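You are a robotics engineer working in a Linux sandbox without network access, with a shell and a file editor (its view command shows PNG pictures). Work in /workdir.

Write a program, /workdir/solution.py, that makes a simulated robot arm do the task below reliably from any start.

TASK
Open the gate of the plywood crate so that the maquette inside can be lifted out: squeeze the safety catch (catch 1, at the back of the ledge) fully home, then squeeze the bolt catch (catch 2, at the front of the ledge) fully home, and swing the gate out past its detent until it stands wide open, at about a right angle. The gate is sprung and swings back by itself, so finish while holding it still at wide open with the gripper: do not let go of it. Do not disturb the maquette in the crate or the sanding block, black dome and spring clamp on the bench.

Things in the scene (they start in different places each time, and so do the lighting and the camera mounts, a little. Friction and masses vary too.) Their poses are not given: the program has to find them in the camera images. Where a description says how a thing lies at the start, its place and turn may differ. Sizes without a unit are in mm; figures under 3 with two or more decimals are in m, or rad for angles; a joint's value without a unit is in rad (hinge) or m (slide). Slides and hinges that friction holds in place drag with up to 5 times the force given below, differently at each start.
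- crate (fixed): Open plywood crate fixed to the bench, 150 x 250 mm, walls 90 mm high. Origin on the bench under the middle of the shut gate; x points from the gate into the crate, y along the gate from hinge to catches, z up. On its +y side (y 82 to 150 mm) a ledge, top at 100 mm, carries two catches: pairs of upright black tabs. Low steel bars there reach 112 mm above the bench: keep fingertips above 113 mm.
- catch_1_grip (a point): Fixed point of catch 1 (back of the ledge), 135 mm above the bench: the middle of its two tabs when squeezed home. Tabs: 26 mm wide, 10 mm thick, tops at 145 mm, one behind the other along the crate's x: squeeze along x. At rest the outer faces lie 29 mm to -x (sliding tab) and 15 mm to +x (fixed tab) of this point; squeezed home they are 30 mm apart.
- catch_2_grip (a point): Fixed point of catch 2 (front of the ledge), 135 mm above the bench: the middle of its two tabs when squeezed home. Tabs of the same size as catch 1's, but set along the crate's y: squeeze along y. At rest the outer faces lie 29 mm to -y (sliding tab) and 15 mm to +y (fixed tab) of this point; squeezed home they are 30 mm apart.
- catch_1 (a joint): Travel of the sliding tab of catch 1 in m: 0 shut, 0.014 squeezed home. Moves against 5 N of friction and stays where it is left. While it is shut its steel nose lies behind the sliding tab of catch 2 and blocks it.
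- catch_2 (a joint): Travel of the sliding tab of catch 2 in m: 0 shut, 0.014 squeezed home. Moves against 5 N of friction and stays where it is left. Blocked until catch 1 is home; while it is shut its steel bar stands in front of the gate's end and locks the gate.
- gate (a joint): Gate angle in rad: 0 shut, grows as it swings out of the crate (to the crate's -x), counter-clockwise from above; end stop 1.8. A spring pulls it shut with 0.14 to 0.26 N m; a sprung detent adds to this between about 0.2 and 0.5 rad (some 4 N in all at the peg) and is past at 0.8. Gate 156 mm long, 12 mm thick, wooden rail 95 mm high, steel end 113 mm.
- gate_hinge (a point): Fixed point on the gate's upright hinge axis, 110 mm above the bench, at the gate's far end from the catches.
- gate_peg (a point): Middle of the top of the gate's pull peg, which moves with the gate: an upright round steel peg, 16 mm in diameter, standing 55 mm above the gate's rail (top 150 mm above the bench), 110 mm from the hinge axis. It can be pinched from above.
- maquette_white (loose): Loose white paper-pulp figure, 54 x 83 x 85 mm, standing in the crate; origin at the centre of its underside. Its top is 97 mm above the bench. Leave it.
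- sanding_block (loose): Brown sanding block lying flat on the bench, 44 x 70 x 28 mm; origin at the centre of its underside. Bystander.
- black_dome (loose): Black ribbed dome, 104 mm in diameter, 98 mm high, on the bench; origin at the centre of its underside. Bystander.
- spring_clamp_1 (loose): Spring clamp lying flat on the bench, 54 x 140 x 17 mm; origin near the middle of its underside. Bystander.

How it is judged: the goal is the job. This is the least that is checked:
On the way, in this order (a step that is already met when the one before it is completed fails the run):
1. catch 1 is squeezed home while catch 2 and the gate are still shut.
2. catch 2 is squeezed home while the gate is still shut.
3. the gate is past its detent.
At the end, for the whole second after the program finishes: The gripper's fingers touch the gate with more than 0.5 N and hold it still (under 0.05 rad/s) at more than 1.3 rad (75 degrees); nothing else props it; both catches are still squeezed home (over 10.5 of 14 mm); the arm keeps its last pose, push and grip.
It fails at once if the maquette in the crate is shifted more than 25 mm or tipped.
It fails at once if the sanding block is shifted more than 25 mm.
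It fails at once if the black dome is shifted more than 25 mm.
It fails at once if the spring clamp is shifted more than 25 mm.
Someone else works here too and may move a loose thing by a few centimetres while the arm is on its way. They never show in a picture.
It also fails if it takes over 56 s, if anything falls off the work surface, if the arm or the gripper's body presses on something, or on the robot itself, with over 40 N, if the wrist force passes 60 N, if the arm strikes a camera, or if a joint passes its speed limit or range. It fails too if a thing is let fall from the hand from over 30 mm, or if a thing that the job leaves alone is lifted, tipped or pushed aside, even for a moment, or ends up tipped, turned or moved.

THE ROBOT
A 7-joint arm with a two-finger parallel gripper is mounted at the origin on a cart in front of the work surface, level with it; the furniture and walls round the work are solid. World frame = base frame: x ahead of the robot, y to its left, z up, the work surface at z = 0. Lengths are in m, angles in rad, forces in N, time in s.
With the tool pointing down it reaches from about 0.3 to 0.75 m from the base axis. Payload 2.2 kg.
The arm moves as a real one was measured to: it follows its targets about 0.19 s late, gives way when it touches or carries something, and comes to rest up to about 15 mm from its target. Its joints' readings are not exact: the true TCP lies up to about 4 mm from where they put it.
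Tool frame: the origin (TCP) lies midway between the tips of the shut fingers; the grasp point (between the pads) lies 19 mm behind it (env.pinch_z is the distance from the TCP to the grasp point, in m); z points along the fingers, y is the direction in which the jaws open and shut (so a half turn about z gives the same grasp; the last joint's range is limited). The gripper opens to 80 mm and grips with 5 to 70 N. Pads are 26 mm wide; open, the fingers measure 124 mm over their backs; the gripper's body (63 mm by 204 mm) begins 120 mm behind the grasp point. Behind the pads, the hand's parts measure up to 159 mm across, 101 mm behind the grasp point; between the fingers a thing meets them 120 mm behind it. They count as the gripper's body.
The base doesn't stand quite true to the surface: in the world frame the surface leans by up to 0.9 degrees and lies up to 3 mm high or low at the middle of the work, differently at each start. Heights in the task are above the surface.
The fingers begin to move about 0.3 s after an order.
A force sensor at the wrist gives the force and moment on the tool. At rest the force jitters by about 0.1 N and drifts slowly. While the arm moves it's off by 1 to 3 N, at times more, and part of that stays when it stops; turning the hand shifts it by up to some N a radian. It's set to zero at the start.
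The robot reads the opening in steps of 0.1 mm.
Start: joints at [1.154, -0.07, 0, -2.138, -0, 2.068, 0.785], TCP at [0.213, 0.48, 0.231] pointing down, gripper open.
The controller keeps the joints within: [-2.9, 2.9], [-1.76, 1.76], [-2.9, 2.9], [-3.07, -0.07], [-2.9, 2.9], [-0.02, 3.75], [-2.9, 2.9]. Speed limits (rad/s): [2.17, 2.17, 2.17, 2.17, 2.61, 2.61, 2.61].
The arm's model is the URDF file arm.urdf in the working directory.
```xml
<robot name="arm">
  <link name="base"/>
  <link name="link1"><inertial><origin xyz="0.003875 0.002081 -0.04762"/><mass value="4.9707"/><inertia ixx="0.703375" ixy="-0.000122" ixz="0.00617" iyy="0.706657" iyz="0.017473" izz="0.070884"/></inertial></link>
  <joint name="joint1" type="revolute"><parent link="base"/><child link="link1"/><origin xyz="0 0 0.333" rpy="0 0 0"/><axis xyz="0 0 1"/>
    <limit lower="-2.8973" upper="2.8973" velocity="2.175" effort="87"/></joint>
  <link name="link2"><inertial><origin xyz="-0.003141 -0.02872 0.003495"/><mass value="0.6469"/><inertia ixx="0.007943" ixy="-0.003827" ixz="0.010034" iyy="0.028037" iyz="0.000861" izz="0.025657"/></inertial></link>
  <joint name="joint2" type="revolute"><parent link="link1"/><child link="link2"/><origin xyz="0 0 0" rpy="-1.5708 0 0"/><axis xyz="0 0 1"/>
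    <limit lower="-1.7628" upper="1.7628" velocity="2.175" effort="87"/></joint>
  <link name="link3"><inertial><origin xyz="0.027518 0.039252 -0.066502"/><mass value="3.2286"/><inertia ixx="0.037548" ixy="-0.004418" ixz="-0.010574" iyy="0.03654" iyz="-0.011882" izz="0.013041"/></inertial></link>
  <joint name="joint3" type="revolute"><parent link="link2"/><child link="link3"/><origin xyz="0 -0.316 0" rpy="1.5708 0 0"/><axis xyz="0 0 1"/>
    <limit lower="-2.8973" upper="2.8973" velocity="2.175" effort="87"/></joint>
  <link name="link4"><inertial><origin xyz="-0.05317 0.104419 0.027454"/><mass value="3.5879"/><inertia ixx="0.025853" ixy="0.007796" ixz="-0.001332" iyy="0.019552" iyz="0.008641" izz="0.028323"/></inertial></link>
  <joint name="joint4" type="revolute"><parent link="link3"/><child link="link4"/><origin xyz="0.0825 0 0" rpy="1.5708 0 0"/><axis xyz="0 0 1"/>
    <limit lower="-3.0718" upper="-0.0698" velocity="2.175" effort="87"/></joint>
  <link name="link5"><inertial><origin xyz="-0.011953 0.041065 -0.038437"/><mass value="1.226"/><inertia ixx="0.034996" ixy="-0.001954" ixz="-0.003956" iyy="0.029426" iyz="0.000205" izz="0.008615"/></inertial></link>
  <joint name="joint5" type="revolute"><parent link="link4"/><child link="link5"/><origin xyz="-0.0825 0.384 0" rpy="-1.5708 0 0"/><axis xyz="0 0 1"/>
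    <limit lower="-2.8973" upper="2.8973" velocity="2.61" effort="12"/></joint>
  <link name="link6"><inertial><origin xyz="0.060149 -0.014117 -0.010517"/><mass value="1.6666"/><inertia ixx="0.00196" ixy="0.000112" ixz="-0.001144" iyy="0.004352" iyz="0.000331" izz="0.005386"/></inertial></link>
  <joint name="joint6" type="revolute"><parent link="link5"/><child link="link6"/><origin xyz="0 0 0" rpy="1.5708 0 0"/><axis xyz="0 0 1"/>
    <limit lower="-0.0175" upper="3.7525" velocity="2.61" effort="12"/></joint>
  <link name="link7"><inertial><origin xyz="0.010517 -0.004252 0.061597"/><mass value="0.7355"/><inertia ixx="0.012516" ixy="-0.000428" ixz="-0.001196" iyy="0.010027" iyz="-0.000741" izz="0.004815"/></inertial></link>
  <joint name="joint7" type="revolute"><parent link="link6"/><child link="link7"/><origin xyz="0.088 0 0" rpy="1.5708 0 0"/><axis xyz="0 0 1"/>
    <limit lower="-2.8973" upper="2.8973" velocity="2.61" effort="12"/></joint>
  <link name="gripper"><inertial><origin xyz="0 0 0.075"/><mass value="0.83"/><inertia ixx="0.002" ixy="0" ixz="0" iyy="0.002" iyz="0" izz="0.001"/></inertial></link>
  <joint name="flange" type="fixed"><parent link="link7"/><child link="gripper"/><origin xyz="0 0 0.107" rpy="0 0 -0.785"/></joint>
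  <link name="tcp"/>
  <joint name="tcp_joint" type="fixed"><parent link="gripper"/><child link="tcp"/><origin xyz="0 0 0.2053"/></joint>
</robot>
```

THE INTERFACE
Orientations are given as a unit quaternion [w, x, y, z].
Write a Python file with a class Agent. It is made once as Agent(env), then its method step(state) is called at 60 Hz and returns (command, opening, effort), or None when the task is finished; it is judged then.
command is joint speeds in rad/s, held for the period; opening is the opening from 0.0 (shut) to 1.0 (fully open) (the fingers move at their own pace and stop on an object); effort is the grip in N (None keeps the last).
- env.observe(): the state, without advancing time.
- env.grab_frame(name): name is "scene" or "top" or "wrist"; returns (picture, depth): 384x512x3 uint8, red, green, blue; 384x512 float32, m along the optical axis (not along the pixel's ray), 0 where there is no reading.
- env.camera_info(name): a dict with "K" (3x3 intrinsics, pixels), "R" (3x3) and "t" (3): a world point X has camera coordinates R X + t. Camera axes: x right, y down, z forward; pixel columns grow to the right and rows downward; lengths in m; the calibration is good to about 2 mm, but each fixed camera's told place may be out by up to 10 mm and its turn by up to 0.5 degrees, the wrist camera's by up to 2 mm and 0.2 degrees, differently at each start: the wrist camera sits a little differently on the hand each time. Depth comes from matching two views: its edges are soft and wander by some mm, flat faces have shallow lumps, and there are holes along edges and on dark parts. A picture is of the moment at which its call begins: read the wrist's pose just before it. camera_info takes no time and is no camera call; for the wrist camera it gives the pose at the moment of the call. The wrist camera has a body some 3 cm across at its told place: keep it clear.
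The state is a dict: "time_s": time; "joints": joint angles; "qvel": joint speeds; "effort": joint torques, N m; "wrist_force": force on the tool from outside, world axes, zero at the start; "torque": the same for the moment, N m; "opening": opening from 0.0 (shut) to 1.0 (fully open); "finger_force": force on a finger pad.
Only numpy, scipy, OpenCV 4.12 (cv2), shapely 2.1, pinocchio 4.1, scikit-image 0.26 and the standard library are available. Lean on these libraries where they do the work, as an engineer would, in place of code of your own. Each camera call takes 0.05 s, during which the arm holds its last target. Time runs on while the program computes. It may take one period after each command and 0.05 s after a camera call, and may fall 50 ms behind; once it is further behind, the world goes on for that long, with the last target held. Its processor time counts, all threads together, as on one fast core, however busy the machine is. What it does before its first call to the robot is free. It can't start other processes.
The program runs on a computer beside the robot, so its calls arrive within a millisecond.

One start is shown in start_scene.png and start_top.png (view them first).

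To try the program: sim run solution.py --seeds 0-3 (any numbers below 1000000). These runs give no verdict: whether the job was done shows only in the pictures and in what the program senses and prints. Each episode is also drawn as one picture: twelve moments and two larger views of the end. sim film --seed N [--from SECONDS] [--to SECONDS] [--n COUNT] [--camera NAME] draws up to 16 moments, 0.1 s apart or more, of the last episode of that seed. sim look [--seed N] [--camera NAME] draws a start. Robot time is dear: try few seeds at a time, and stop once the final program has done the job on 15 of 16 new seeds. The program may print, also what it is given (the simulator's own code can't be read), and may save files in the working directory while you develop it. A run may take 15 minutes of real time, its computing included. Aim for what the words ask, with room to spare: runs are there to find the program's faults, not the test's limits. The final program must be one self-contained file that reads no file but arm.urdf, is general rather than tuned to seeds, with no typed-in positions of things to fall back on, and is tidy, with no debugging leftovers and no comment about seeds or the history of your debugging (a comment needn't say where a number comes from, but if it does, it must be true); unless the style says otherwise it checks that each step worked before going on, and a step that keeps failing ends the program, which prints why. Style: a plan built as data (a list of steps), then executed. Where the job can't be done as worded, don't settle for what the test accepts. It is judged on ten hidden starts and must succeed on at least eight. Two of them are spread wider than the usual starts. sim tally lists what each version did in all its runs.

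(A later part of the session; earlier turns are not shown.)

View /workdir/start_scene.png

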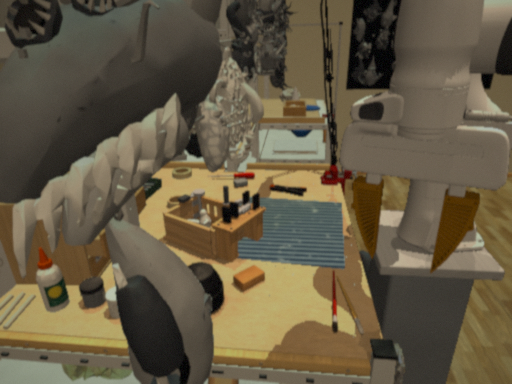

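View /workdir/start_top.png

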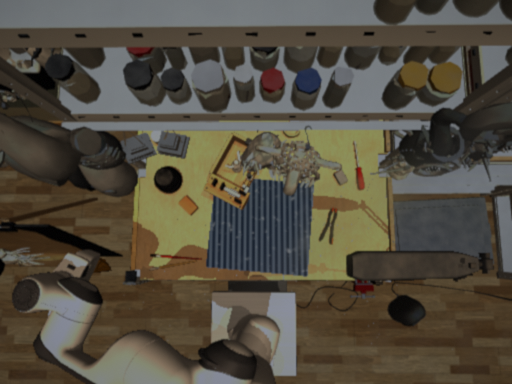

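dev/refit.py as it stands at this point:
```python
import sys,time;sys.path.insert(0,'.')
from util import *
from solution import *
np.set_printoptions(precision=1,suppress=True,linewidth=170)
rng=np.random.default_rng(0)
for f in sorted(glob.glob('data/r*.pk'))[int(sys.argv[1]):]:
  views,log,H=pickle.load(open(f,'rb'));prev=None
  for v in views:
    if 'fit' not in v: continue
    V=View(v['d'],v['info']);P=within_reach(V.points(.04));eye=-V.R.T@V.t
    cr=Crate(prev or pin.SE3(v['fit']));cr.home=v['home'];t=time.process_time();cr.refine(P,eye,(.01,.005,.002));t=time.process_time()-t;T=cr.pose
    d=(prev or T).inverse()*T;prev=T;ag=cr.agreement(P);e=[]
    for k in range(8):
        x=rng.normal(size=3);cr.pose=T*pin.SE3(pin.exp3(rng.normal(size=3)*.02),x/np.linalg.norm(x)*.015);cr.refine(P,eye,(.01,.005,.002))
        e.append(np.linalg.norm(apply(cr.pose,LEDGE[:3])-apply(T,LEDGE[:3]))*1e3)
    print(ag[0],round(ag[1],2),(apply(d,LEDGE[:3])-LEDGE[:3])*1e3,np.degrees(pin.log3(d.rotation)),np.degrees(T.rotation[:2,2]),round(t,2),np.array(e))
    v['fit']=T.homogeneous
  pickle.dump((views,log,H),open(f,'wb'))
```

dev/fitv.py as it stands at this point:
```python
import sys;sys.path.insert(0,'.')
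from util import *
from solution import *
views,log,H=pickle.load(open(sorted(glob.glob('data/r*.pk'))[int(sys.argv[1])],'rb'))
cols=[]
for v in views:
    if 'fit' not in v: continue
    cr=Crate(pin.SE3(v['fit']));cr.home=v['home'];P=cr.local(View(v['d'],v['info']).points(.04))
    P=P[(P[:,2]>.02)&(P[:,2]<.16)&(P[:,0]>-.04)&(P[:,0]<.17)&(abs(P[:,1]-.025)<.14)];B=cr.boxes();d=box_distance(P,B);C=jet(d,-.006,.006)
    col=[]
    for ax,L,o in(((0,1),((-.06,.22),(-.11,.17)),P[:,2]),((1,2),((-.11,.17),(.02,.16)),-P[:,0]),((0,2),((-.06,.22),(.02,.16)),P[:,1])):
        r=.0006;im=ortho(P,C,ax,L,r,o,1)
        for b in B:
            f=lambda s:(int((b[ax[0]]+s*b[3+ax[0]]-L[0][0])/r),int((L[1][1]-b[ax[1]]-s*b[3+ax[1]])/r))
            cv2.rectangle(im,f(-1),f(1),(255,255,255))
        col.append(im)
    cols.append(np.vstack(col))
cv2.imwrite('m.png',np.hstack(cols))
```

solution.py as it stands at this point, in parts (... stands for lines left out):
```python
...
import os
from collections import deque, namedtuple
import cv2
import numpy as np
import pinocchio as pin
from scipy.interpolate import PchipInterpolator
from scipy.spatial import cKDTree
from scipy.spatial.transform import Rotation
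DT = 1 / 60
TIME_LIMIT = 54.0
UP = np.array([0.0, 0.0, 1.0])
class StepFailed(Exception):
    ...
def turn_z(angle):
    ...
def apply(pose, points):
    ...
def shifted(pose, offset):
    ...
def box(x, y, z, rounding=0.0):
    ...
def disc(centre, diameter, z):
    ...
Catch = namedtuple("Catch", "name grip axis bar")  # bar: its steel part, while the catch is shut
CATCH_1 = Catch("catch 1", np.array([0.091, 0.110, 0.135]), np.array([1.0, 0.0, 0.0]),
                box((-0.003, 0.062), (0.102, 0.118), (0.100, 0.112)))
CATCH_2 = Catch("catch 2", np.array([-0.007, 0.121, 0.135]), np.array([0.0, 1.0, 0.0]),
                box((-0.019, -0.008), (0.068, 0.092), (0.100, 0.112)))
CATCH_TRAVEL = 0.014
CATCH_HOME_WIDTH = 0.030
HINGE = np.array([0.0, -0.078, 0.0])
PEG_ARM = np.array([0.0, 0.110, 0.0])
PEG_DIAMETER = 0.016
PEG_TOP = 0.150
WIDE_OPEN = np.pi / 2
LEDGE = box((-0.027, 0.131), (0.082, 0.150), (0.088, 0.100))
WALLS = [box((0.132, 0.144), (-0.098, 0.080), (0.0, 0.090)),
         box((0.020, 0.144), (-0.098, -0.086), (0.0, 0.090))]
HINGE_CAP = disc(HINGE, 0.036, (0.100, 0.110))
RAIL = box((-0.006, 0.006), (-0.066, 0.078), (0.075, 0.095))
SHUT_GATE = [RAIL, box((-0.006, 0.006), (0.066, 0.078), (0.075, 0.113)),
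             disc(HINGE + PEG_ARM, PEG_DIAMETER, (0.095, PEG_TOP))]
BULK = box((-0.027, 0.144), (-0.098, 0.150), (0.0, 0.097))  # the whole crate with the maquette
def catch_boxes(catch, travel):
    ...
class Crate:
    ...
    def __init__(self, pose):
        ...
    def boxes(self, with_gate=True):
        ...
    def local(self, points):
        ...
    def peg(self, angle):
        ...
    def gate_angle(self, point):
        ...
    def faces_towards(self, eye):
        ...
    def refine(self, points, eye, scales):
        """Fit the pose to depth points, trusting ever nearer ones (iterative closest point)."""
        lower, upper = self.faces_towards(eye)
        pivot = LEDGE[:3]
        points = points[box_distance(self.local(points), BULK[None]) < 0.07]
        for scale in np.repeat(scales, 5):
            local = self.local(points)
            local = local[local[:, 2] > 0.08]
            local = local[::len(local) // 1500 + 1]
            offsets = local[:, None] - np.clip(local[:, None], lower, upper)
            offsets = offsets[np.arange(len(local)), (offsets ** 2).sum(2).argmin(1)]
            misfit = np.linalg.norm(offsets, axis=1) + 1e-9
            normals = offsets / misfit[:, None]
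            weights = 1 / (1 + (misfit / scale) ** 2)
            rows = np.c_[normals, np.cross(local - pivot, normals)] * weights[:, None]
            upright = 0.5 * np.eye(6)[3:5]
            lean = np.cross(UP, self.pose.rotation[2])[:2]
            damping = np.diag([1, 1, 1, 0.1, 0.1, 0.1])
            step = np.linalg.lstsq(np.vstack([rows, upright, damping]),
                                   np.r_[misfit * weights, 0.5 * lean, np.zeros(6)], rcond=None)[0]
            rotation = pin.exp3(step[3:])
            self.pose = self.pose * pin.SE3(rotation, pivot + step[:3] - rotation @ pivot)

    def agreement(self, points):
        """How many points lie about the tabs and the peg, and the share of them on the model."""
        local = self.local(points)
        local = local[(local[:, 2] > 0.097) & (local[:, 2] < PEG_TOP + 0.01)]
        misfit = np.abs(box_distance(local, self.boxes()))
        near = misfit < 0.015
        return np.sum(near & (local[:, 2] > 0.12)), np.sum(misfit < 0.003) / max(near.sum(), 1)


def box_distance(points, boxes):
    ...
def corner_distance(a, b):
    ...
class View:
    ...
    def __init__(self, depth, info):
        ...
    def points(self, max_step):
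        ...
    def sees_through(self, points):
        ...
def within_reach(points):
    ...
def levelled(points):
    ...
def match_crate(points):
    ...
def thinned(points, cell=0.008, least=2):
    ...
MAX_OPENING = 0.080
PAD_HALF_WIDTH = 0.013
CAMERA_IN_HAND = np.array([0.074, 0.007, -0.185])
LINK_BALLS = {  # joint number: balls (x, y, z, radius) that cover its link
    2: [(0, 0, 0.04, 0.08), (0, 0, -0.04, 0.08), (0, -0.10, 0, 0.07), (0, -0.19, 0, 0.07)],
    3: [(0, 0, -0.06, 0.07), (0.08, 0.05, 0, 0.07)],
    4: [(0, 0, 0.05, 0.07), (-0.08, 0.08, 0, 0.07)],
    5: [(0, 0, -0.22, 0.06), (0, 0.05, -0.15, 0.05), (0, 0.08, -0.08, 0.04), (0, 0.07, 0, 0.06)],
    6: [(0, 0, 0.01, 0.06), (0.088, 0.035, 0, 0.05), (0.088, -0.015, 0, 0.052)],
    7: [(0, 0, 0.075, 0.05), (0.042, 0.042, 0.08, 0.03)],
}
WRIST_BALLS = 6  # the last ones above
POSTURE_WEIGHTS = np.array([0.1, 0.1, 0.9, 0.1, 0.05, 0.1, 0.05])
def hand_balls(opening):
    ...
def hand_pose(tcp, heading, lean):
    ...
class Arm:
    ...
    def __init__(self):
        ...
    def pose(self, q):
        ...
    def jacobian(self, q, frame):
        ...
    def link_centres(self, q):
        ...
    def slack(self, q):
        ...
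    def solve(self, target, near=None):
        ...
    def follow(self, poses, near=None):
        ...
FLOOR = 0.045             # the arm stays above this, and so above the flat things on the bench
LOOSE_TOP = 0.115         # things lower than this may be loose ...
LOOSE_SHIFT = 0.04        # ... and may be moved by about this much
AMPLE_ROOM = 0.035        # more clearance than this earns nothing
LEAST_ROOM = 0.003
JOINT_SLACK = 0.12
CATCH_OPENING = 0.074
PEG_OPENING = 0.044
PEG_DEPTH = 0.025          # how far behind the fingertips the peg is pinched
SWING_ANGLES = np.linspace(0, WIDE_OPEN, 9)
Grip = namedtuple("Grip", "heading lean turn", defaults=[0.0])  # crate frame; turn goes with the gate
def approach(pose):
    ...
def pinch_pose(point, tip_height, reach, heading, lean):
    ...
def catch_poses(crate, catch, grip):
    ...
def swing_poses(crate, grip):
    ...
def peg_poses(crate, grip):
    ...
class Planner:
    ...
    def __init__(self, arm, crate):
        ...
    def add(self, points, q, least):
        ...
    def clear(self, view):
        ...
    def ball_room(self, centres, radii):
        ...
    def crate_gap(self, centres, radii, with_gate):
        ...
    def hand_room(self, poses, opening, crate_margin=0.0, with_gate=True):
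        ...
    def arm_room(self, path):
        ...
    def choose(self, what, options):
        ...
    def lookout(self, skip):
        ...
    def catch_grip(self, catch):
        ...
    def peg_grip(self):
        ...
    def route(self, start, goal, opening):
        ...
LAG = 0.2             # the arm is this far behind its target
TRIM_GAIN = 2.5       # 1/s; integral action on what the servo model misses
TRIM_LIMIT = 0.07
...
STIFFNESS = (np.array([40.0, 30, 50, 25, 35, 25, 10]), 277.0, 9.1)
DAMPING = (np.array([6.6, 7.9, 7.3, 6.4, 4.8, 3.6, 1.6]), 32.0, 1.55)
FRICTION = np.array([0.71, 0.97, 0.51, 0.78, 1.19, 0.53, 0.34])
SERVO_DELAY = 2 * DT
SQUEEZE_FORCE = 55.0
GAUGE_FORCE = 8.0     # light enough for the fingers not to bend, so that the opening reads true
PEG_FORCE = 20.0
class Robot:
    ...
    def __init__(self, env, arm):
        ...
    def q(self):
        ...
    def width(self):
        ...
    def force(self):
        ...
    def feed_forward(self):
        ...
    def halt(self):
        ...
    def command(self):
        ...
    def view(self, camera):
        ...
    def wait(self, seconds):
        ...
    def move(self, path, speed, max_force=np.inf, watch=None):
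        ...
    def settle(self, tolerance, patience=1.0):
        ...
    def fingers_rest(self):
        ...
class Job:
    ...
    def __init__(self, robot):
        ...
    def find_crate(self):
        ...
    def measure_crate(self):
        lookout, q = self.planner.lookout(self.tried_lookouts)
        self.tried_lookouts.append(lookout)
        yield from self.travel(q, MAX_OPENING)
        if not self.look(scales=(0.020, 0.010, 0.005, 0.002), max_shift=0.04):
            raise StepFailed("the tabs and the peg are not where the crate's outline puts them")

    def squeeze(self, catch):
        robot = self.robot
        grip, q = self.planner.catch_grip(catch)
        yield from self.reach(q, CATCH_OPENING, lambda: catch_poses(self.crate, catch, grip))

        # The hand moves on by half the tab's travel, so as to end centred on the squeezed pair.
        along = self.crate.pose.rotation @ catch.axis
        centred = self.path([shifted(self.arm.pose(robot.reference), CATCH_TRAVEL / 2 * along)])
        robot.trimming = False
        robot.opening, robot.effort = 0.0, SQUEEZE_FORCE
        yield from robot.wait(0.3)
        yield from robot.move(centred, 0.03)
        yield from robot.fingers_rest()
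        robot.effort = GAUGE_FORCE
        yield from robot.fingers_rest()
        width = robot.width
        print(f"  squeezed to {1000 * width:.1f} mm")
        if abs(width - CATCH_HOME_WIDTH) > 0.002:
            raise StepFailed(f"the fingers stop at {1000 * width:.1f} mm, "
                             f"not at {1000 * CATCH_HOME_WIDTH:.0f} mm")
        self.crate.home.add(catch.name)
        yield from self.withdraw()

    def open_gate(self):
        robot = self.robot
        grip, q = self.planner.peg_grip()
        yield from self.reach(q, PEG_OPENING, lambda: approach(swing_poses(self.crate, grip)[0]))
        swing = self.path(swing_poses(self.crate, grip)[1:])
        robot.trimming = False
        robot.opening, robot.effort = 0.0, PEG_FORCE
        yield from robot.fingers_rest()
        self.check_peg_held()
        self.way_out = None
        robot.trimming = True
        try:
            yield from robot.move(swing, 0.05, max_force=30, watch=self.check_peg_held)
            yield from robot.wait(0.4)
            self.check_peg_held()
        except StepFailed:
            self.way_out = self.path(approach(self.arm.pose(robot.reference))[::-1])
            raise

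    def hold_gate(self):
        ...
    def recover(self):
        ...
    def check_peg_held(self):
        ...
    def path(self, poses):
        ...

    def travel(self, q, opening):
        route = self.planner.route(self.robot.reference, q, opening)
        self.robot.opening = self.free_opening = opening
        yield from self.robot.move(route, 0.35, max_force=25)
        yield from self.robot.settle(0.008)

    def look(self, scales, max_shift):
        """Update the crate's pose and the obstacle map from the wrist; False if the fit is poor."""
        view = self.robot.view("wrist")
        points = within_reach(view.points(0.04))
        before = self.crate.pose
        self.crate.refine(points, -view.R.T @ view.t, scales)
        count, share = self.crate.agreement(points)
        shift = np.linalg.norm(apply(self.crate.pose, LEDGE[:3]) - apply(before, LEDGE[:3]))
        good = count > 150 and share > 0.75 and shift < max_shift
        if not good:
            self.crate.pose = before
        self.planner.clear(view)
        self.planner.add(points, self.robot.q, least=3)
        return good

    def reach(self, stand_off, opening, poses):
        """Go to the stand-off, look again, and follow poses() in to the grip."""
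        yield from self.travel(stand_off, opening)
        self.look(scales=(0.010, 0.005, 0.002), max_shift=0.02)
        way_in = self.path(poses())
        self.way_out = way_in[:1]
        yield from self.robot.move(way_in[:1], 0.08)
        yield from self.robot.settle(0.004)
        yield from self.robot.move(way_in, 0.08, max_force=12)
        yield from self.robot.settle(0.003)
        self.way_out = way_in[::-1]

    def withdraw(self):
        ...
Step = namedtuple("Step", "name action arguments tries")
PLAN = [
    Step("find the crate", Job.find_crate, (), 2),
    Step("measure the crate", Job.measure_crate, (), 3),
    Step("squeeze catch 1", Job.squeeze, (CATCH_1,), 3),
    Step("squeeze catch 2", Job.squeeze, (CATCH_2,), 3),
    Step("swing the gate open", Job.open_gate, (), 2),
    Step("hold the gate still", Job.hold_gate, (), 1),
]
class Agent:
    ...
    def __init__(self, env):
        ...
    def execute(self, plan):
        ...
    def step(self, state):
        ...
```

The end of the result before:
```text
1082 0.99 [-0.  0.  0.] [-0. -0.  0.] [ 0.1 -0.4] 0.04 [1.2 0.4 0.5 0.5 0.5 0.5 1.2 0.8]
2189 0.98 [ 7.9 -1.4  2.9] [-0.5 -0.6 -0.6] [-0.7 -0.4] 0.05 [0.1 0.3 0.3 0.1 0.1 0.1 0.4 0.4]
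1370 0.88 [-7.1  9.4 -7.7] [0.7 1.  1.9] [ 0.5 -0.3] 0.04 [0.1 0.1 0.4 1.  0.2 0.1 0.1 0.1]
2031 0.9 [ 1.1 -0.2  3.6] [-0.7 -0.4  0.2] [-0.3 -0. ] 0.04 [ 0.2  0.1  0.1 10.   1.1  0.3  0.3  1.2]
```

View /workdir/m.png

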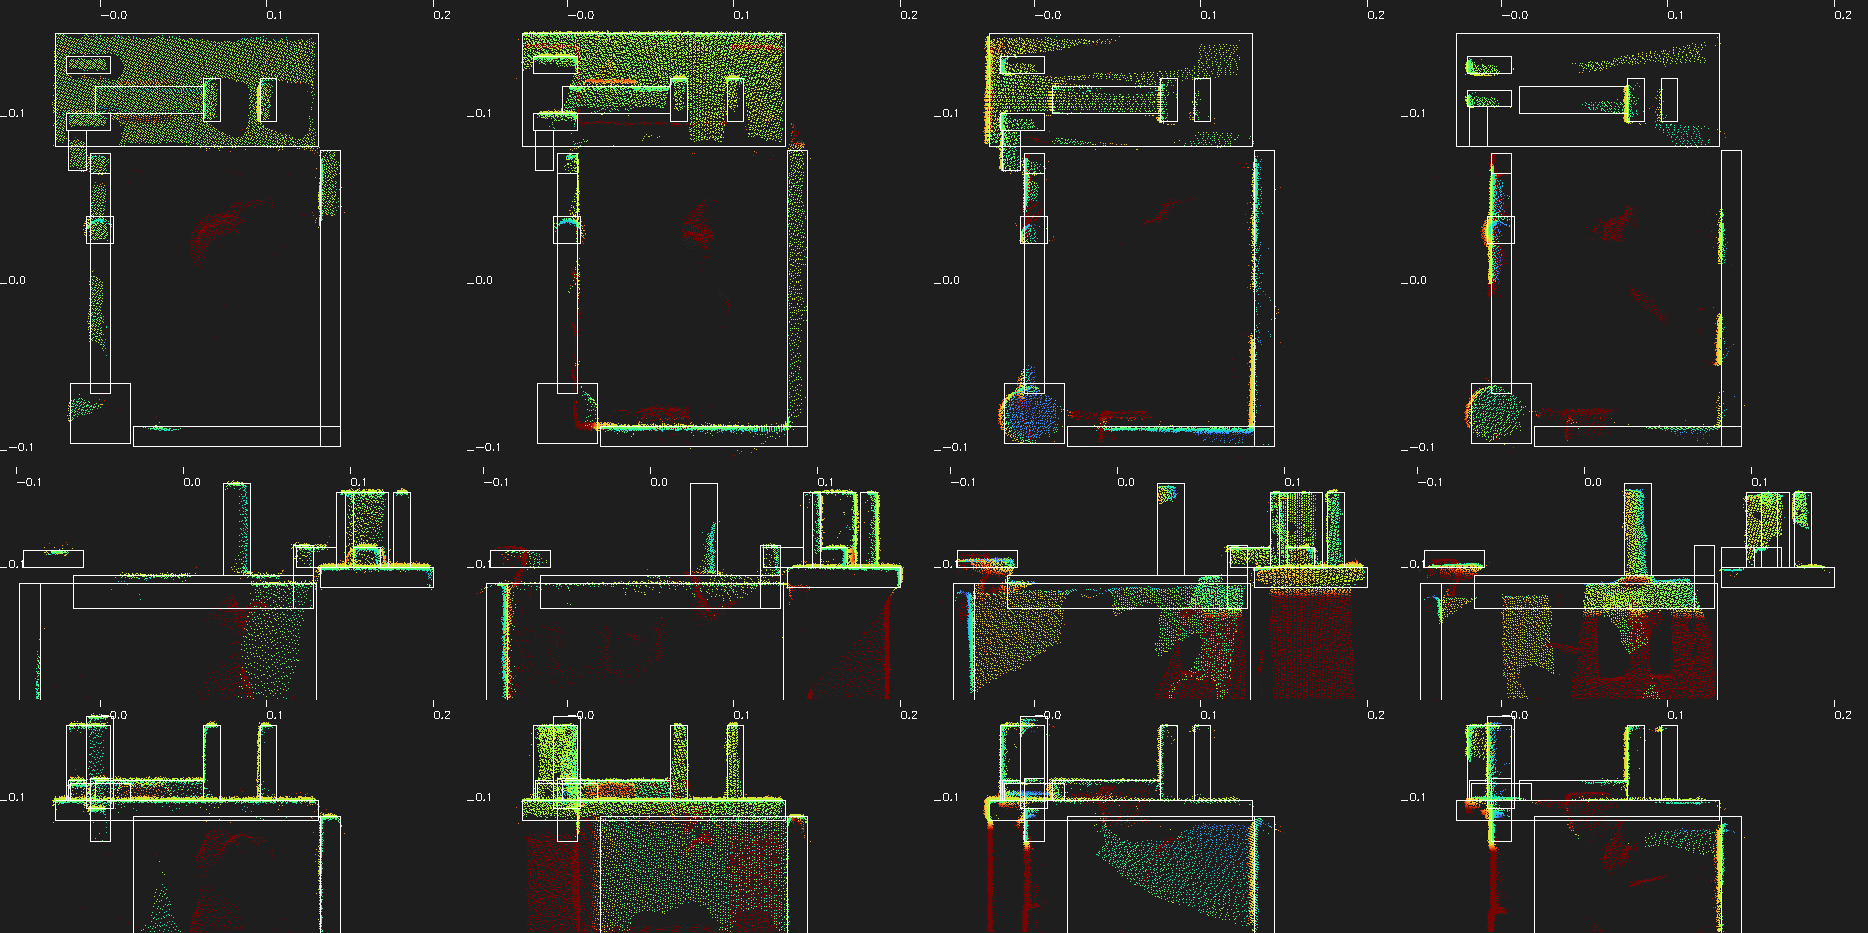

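```bash
cd /workdir; python - <<'E'
s=open('solution.py').read()
def rep(a,b):
    global s
    assert s.count(a)==1,a
    s=s.replace(a,b)
rep('''            upright = 0.5 * np.eye(6)[3:5]
            lean = np.cross(UP, self.pose.rotation[2])[:2]
            damping = np.diag([1, 1, 1, 0.1, 0.1, 0.1])
            step = np.linalg.lstsq(np.vstack([rows, upright, damping]),
                                   np.r_[misfit * weights, 0.5 * lean, np.zeros(6)], rcond=None)[0]
''','''            damping = np.diag([1, 1, 1, 0.04, 0.04, 0.04])
            step = np.linalg.solve(rows.T @ rows + damping, rows.T @ (misfit * weights))
''')
rep('''    def agreement(''','''    def level(self, keep):
        """Stand the pose upright, keeping one point: its tilt is mostly error of the wrist joints."""
        rotation = turn_z(np.arctan2(self.pose.rotation[1, 0], self.pose.rotation[0, 0]))
        self.pose = pin.SE3(rotation, apply(self.pose, keep) - rotation @ keep)

    def agreement(''')
rep("def look(self, scales, max_shift):","def look(self, spot, scales, max_shift):")
rep('''        shift = np.linalg.norm(apply(self.crate.pose, LEDGE[:3]) - apply(before, LEDGE[:3]))
''','''        self.crate.level(spot)
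        shift = np.linalg.norm(apply(self.crate.pose, spot) - apply(before, spot))
''')
rep("self.look(scales=(0.020","self.look(LEDGE[:3], scales=(0.020")
rep("self.look(scales=(0.010, 0.005, 0.002), max_shift=0.02)","self.look(spot, scales=(0.010, 0.005, 0.002), max_shift=0.025)")
rep("def reach(self, stand_off, opening, poses):","def reach(self, spot, stand_off, opening, poses):")
rep("self.reach(q, CATCH_OPENING, lambda: catch_poses(self.crate, catch, grip))","self.reach(catch.grip, q, CATCH_OPENING,\n                              lambda: catch_poses(self.crate, catch, grip))")
rep("self.reach(q, PEG_OPENING, lambda: approach(","self.reach(HINGE + PEG_ARM + PEG_TOP * UP, q, PEG_OPENING,\n                              lambda: approach(")
open('solution.py','w').write(s)
E
sed -i 's/cr=Crate(prev or pin.SE3(v\[.fit.\]));/cr=Crate(prev or pin.SE3(v["fit"]));cr.level(LEDGE[:3]);/' dev/refit.py
OMP_NUM_THREADS=1 python dev/refit.py -1; python dev/fitv.py -1; cat solution.py dev/tail.py > dbg.py; sim run dbg.py --seeds 1-4
```

View /workdir/m.png

```text
1083 0.99 [0. 0. 0.] [ 0. -0. -0.] [ 0.1 -0.6] 0.04 [0.3 0.8 0.  0.  0.1 0.3 0.2 0.1]
2207 0.98 [ 7.9 -0.5  2.8] [-0.6 -0.7 -0.6] [-0.8 -0.6] 0.05 [0.  0.1 0.  0.2 0.  0.  0.1 0. ]
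1363 0.93 [-7.1  9.1 -7.5] [0.2 1.3 2.2] [0.3 0.1] 0.04 [0.1 0.1 0.4 0.5 0.6 1.8 0.3 0.2]
1881 0.96 [ 1.5 -2.5  4.6] [-3.7 -1.1 -0.3] [-3.1  2.1] 0.04 [ 0.5  0.5  3.  17.3 12.9  0.5 15.8  2.9]
seed 1: ran (36.77 s, 0.85 s of it while the program computed)
  peaks (forces smoothed over 0.04 s; joint_speed as a share of its limit): {'wrist_N': 18.75, 'joint_speed': 0.69}
  printed:
      0.0 s  find the crate
      0.1 s  measure the crate
      look at the crate: 35 mm of room
        [-45.  30.] ()
       fit 1277 0.98 shift [-9.5 -9.1  0.1] [ 0.2 -0.1  2.1] pose [ 0.55  -0.012 -0.   ] 66.1
      2.5 s  squeeze catch 1
      reach catch 1: 35 mm of room
        [90.  0.] (0.0,)
       fit 1650 0.98 shift [-4.5 -4.1 -0.4] [ 0.2  0.7 -0.5] pose [ 0.55 -0.02  0.  ] 65.6
      squeezed to 28.9 mm
     13.8 s  squeeze catch 2
      reach catch 2: 35 mm of room
        [360.  50.] (0.0,)
       fit 1648 0.98 shift [-4.4  9.4 -4.6] [1.8 1.  1.6] pose [ 0.54  -0.016 -0.008] 67.1
      squeezed to 29.0 mm
     23.1 s  swing the gate open
      swing the gate: 34 mm of room
        [-18.  89.] (0.2,)
       fit 2033 0.98 shift [4.  2.9 2.8] [-3.1  1.1  1.2] pose [ 0.55  -0.012  0.006] 68.4
     34.7 s  hold the gate still
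      holding the gate at 89 degrees
     35.4 s  done
    r1799219130023943433
seed 2: ran (36.38 s, 0.77 s of it while the program computed)
  peaks (forces smoothed over 0.04 s; joint_speed as a share of its limit): {'wrist_N': 14.42, 'joint_speed': 0.65}
  printed:
      0.0 s  find the crate
      0.1 s  measure the crate
      look at the crate: 35 mm of room
        [ 0. 20.] ()
       fit 1029 1.0 shift [ -8.4 -11.9  -2.6] [ 0.2 -0.4 -0. ] pose [ 0.611 -0.081 -0.003] 48.0
      3.2 s  squeeze catch 1
      reach catch 1: 35 mm of room
        [270.  35.] (0.0,)
       fit 1442 0.99 shift [ 5.5  3.5 -0.7] [ 0.1 -1.2 -0.3] pose [ 0.612 -0.074 -0.005] 47.7
      squeezed to 29.0 mm
     13.6 s  squeeze catch 2
      reach catch 2: 35 mm of room
        [360.  90.] (0.0,)
       fit 1340 0.94 shift [-1.4  5.1 -4.1] [-1.4  0.1  2.2] pose [ 0.612 -0.073 -0.004] 49.9
      squeezed to 29.1 mm
     25.0 s  swing the gate open
      swing the gate: 22 mm of room
        [-25.  89.] (0.4,)
       fit 1869 0.95 shift [ 1.6 -3.2  4.5] [-2.  -1.3 -0.6] pose [ 0.616 -0.073  0.001] 49.3
     34.3 s  hold the gate still
      holding the gate at 89 degrees
     35.0 s  done
    r1799219130814993012
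seed 3: ran (35.18 s, 0.82 s of it while the program computed)
  peaks (forces smoothed over 0.04 s; joint_speed as a share of its limit): {'wrist_N': 13.13, 'joint_speed': 0.65}
  printed:
      0.0 s  find the crate
      0.1 s  measure the crate
      look at the crate: 35 mm of room
        [ 0. 20.] ()
       fit 1012 0.99 shift [-1.5 -2.2 -2.5] [-0.5 -0.6 -3.4] pose [ 0.574 -0.009 -0.002] 60.6
      2.7 s  squeeze catch 1
      reach catch 1: 35 mm of room
        [270.  15.] (0.0,)
       fit 1484 0.99 shift [3.4 3.  0.1] [-0.9 -0.8 -0.3] pose [ 0.573 -0.005 -0.001] 60.3
      squeezed to 28.8 mm
     11.9 s  squeeze catch 2
      reach catch 2: 35 mm of room
        [360.  80.] (0.0,)
       fit 1343 0.93 shift [-2.7  5.7 -5.3] [-1.9 -0.3  2.4] pose [ 0.571 -0.003 -0.003] 62.6
      squeezed to 29.0 mm
     22.9 s  swing the gate open
      swing the gate: 35 mm of room
        [-21.  89.] (0.2,)
       fit 1928 0.97 shift [ 2.4 -3.6  4.2] [-3.5 -1.  -0.2] pose [ 0.577 -0.002  0.003] 62.4
     33.1 s  hold the gate still
      holding the gate at 91 degrees
     33.8 s  done
    r1799219129161786158
seed 4: ran (36.09 s, 0.84 s of it while the program computed)
  peaks (forces smoothed over 0.04 s; joint_speed as a share of its limit): {'wrist_N': 12.82, 'joint_speed': 0.66}
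  printed:
      0.0 s  find the crate
      0.1 s  measure the crate
      look at the crate: 35 mm of room
        [ 0. 20.] ()
       fit 1124 0.97 shift [-2.3 -7.1 -0.1] [ 0.2  0.6 -0.2] pose [ 0.536  0.051 -0.   ] 55.8
      2.5 s  squeeze catch 1
      reach catch 1: 35 mm of room
        [270.   5.] (0.0,)
       fit 1679 0.99 shift [ 2.   3.8 -0.1] [-0.   0.5 -1.3] pose [0.532 0.053 0.   ] 54.4
      squeezed to 29.0 mm
     12.6 s  squeeze catch 2
      reach catch 2: 35 mm of room
        [360.   0.] (0.0,)
       fit 1915 0.98 shift [-1.8 -4.9 -0.1] [-0.1  0.8 -0.1] pose [0.534 0.048 0.   ] 54.3
      squeezed to 29.1 mm
     22.5 s  swing the gate open
      swing the gate: 35 mm of room
        [-7. 89.] (0.2,)
       fit 2340 0.99 shift [0.3 9.6 0.5] [-3.9  2.5  3. ] pose [0.536 0.053 0.011] 57.3
     34.0 s  hold the gate still
      holding the gate at 90 degrees
     34.7 s  done
    r1799219129974264479
seed 1 drawn, picture: /workdir/pics/film_23_1.png
seed 2 drawn, picture: /workdir/pics/film_23_2.png
seed 3 drawn, picture: /workdir/pics/film_23_3.png
seed 4 drawn, picture: /workdir/pics/film_23_4.png
4 run
```

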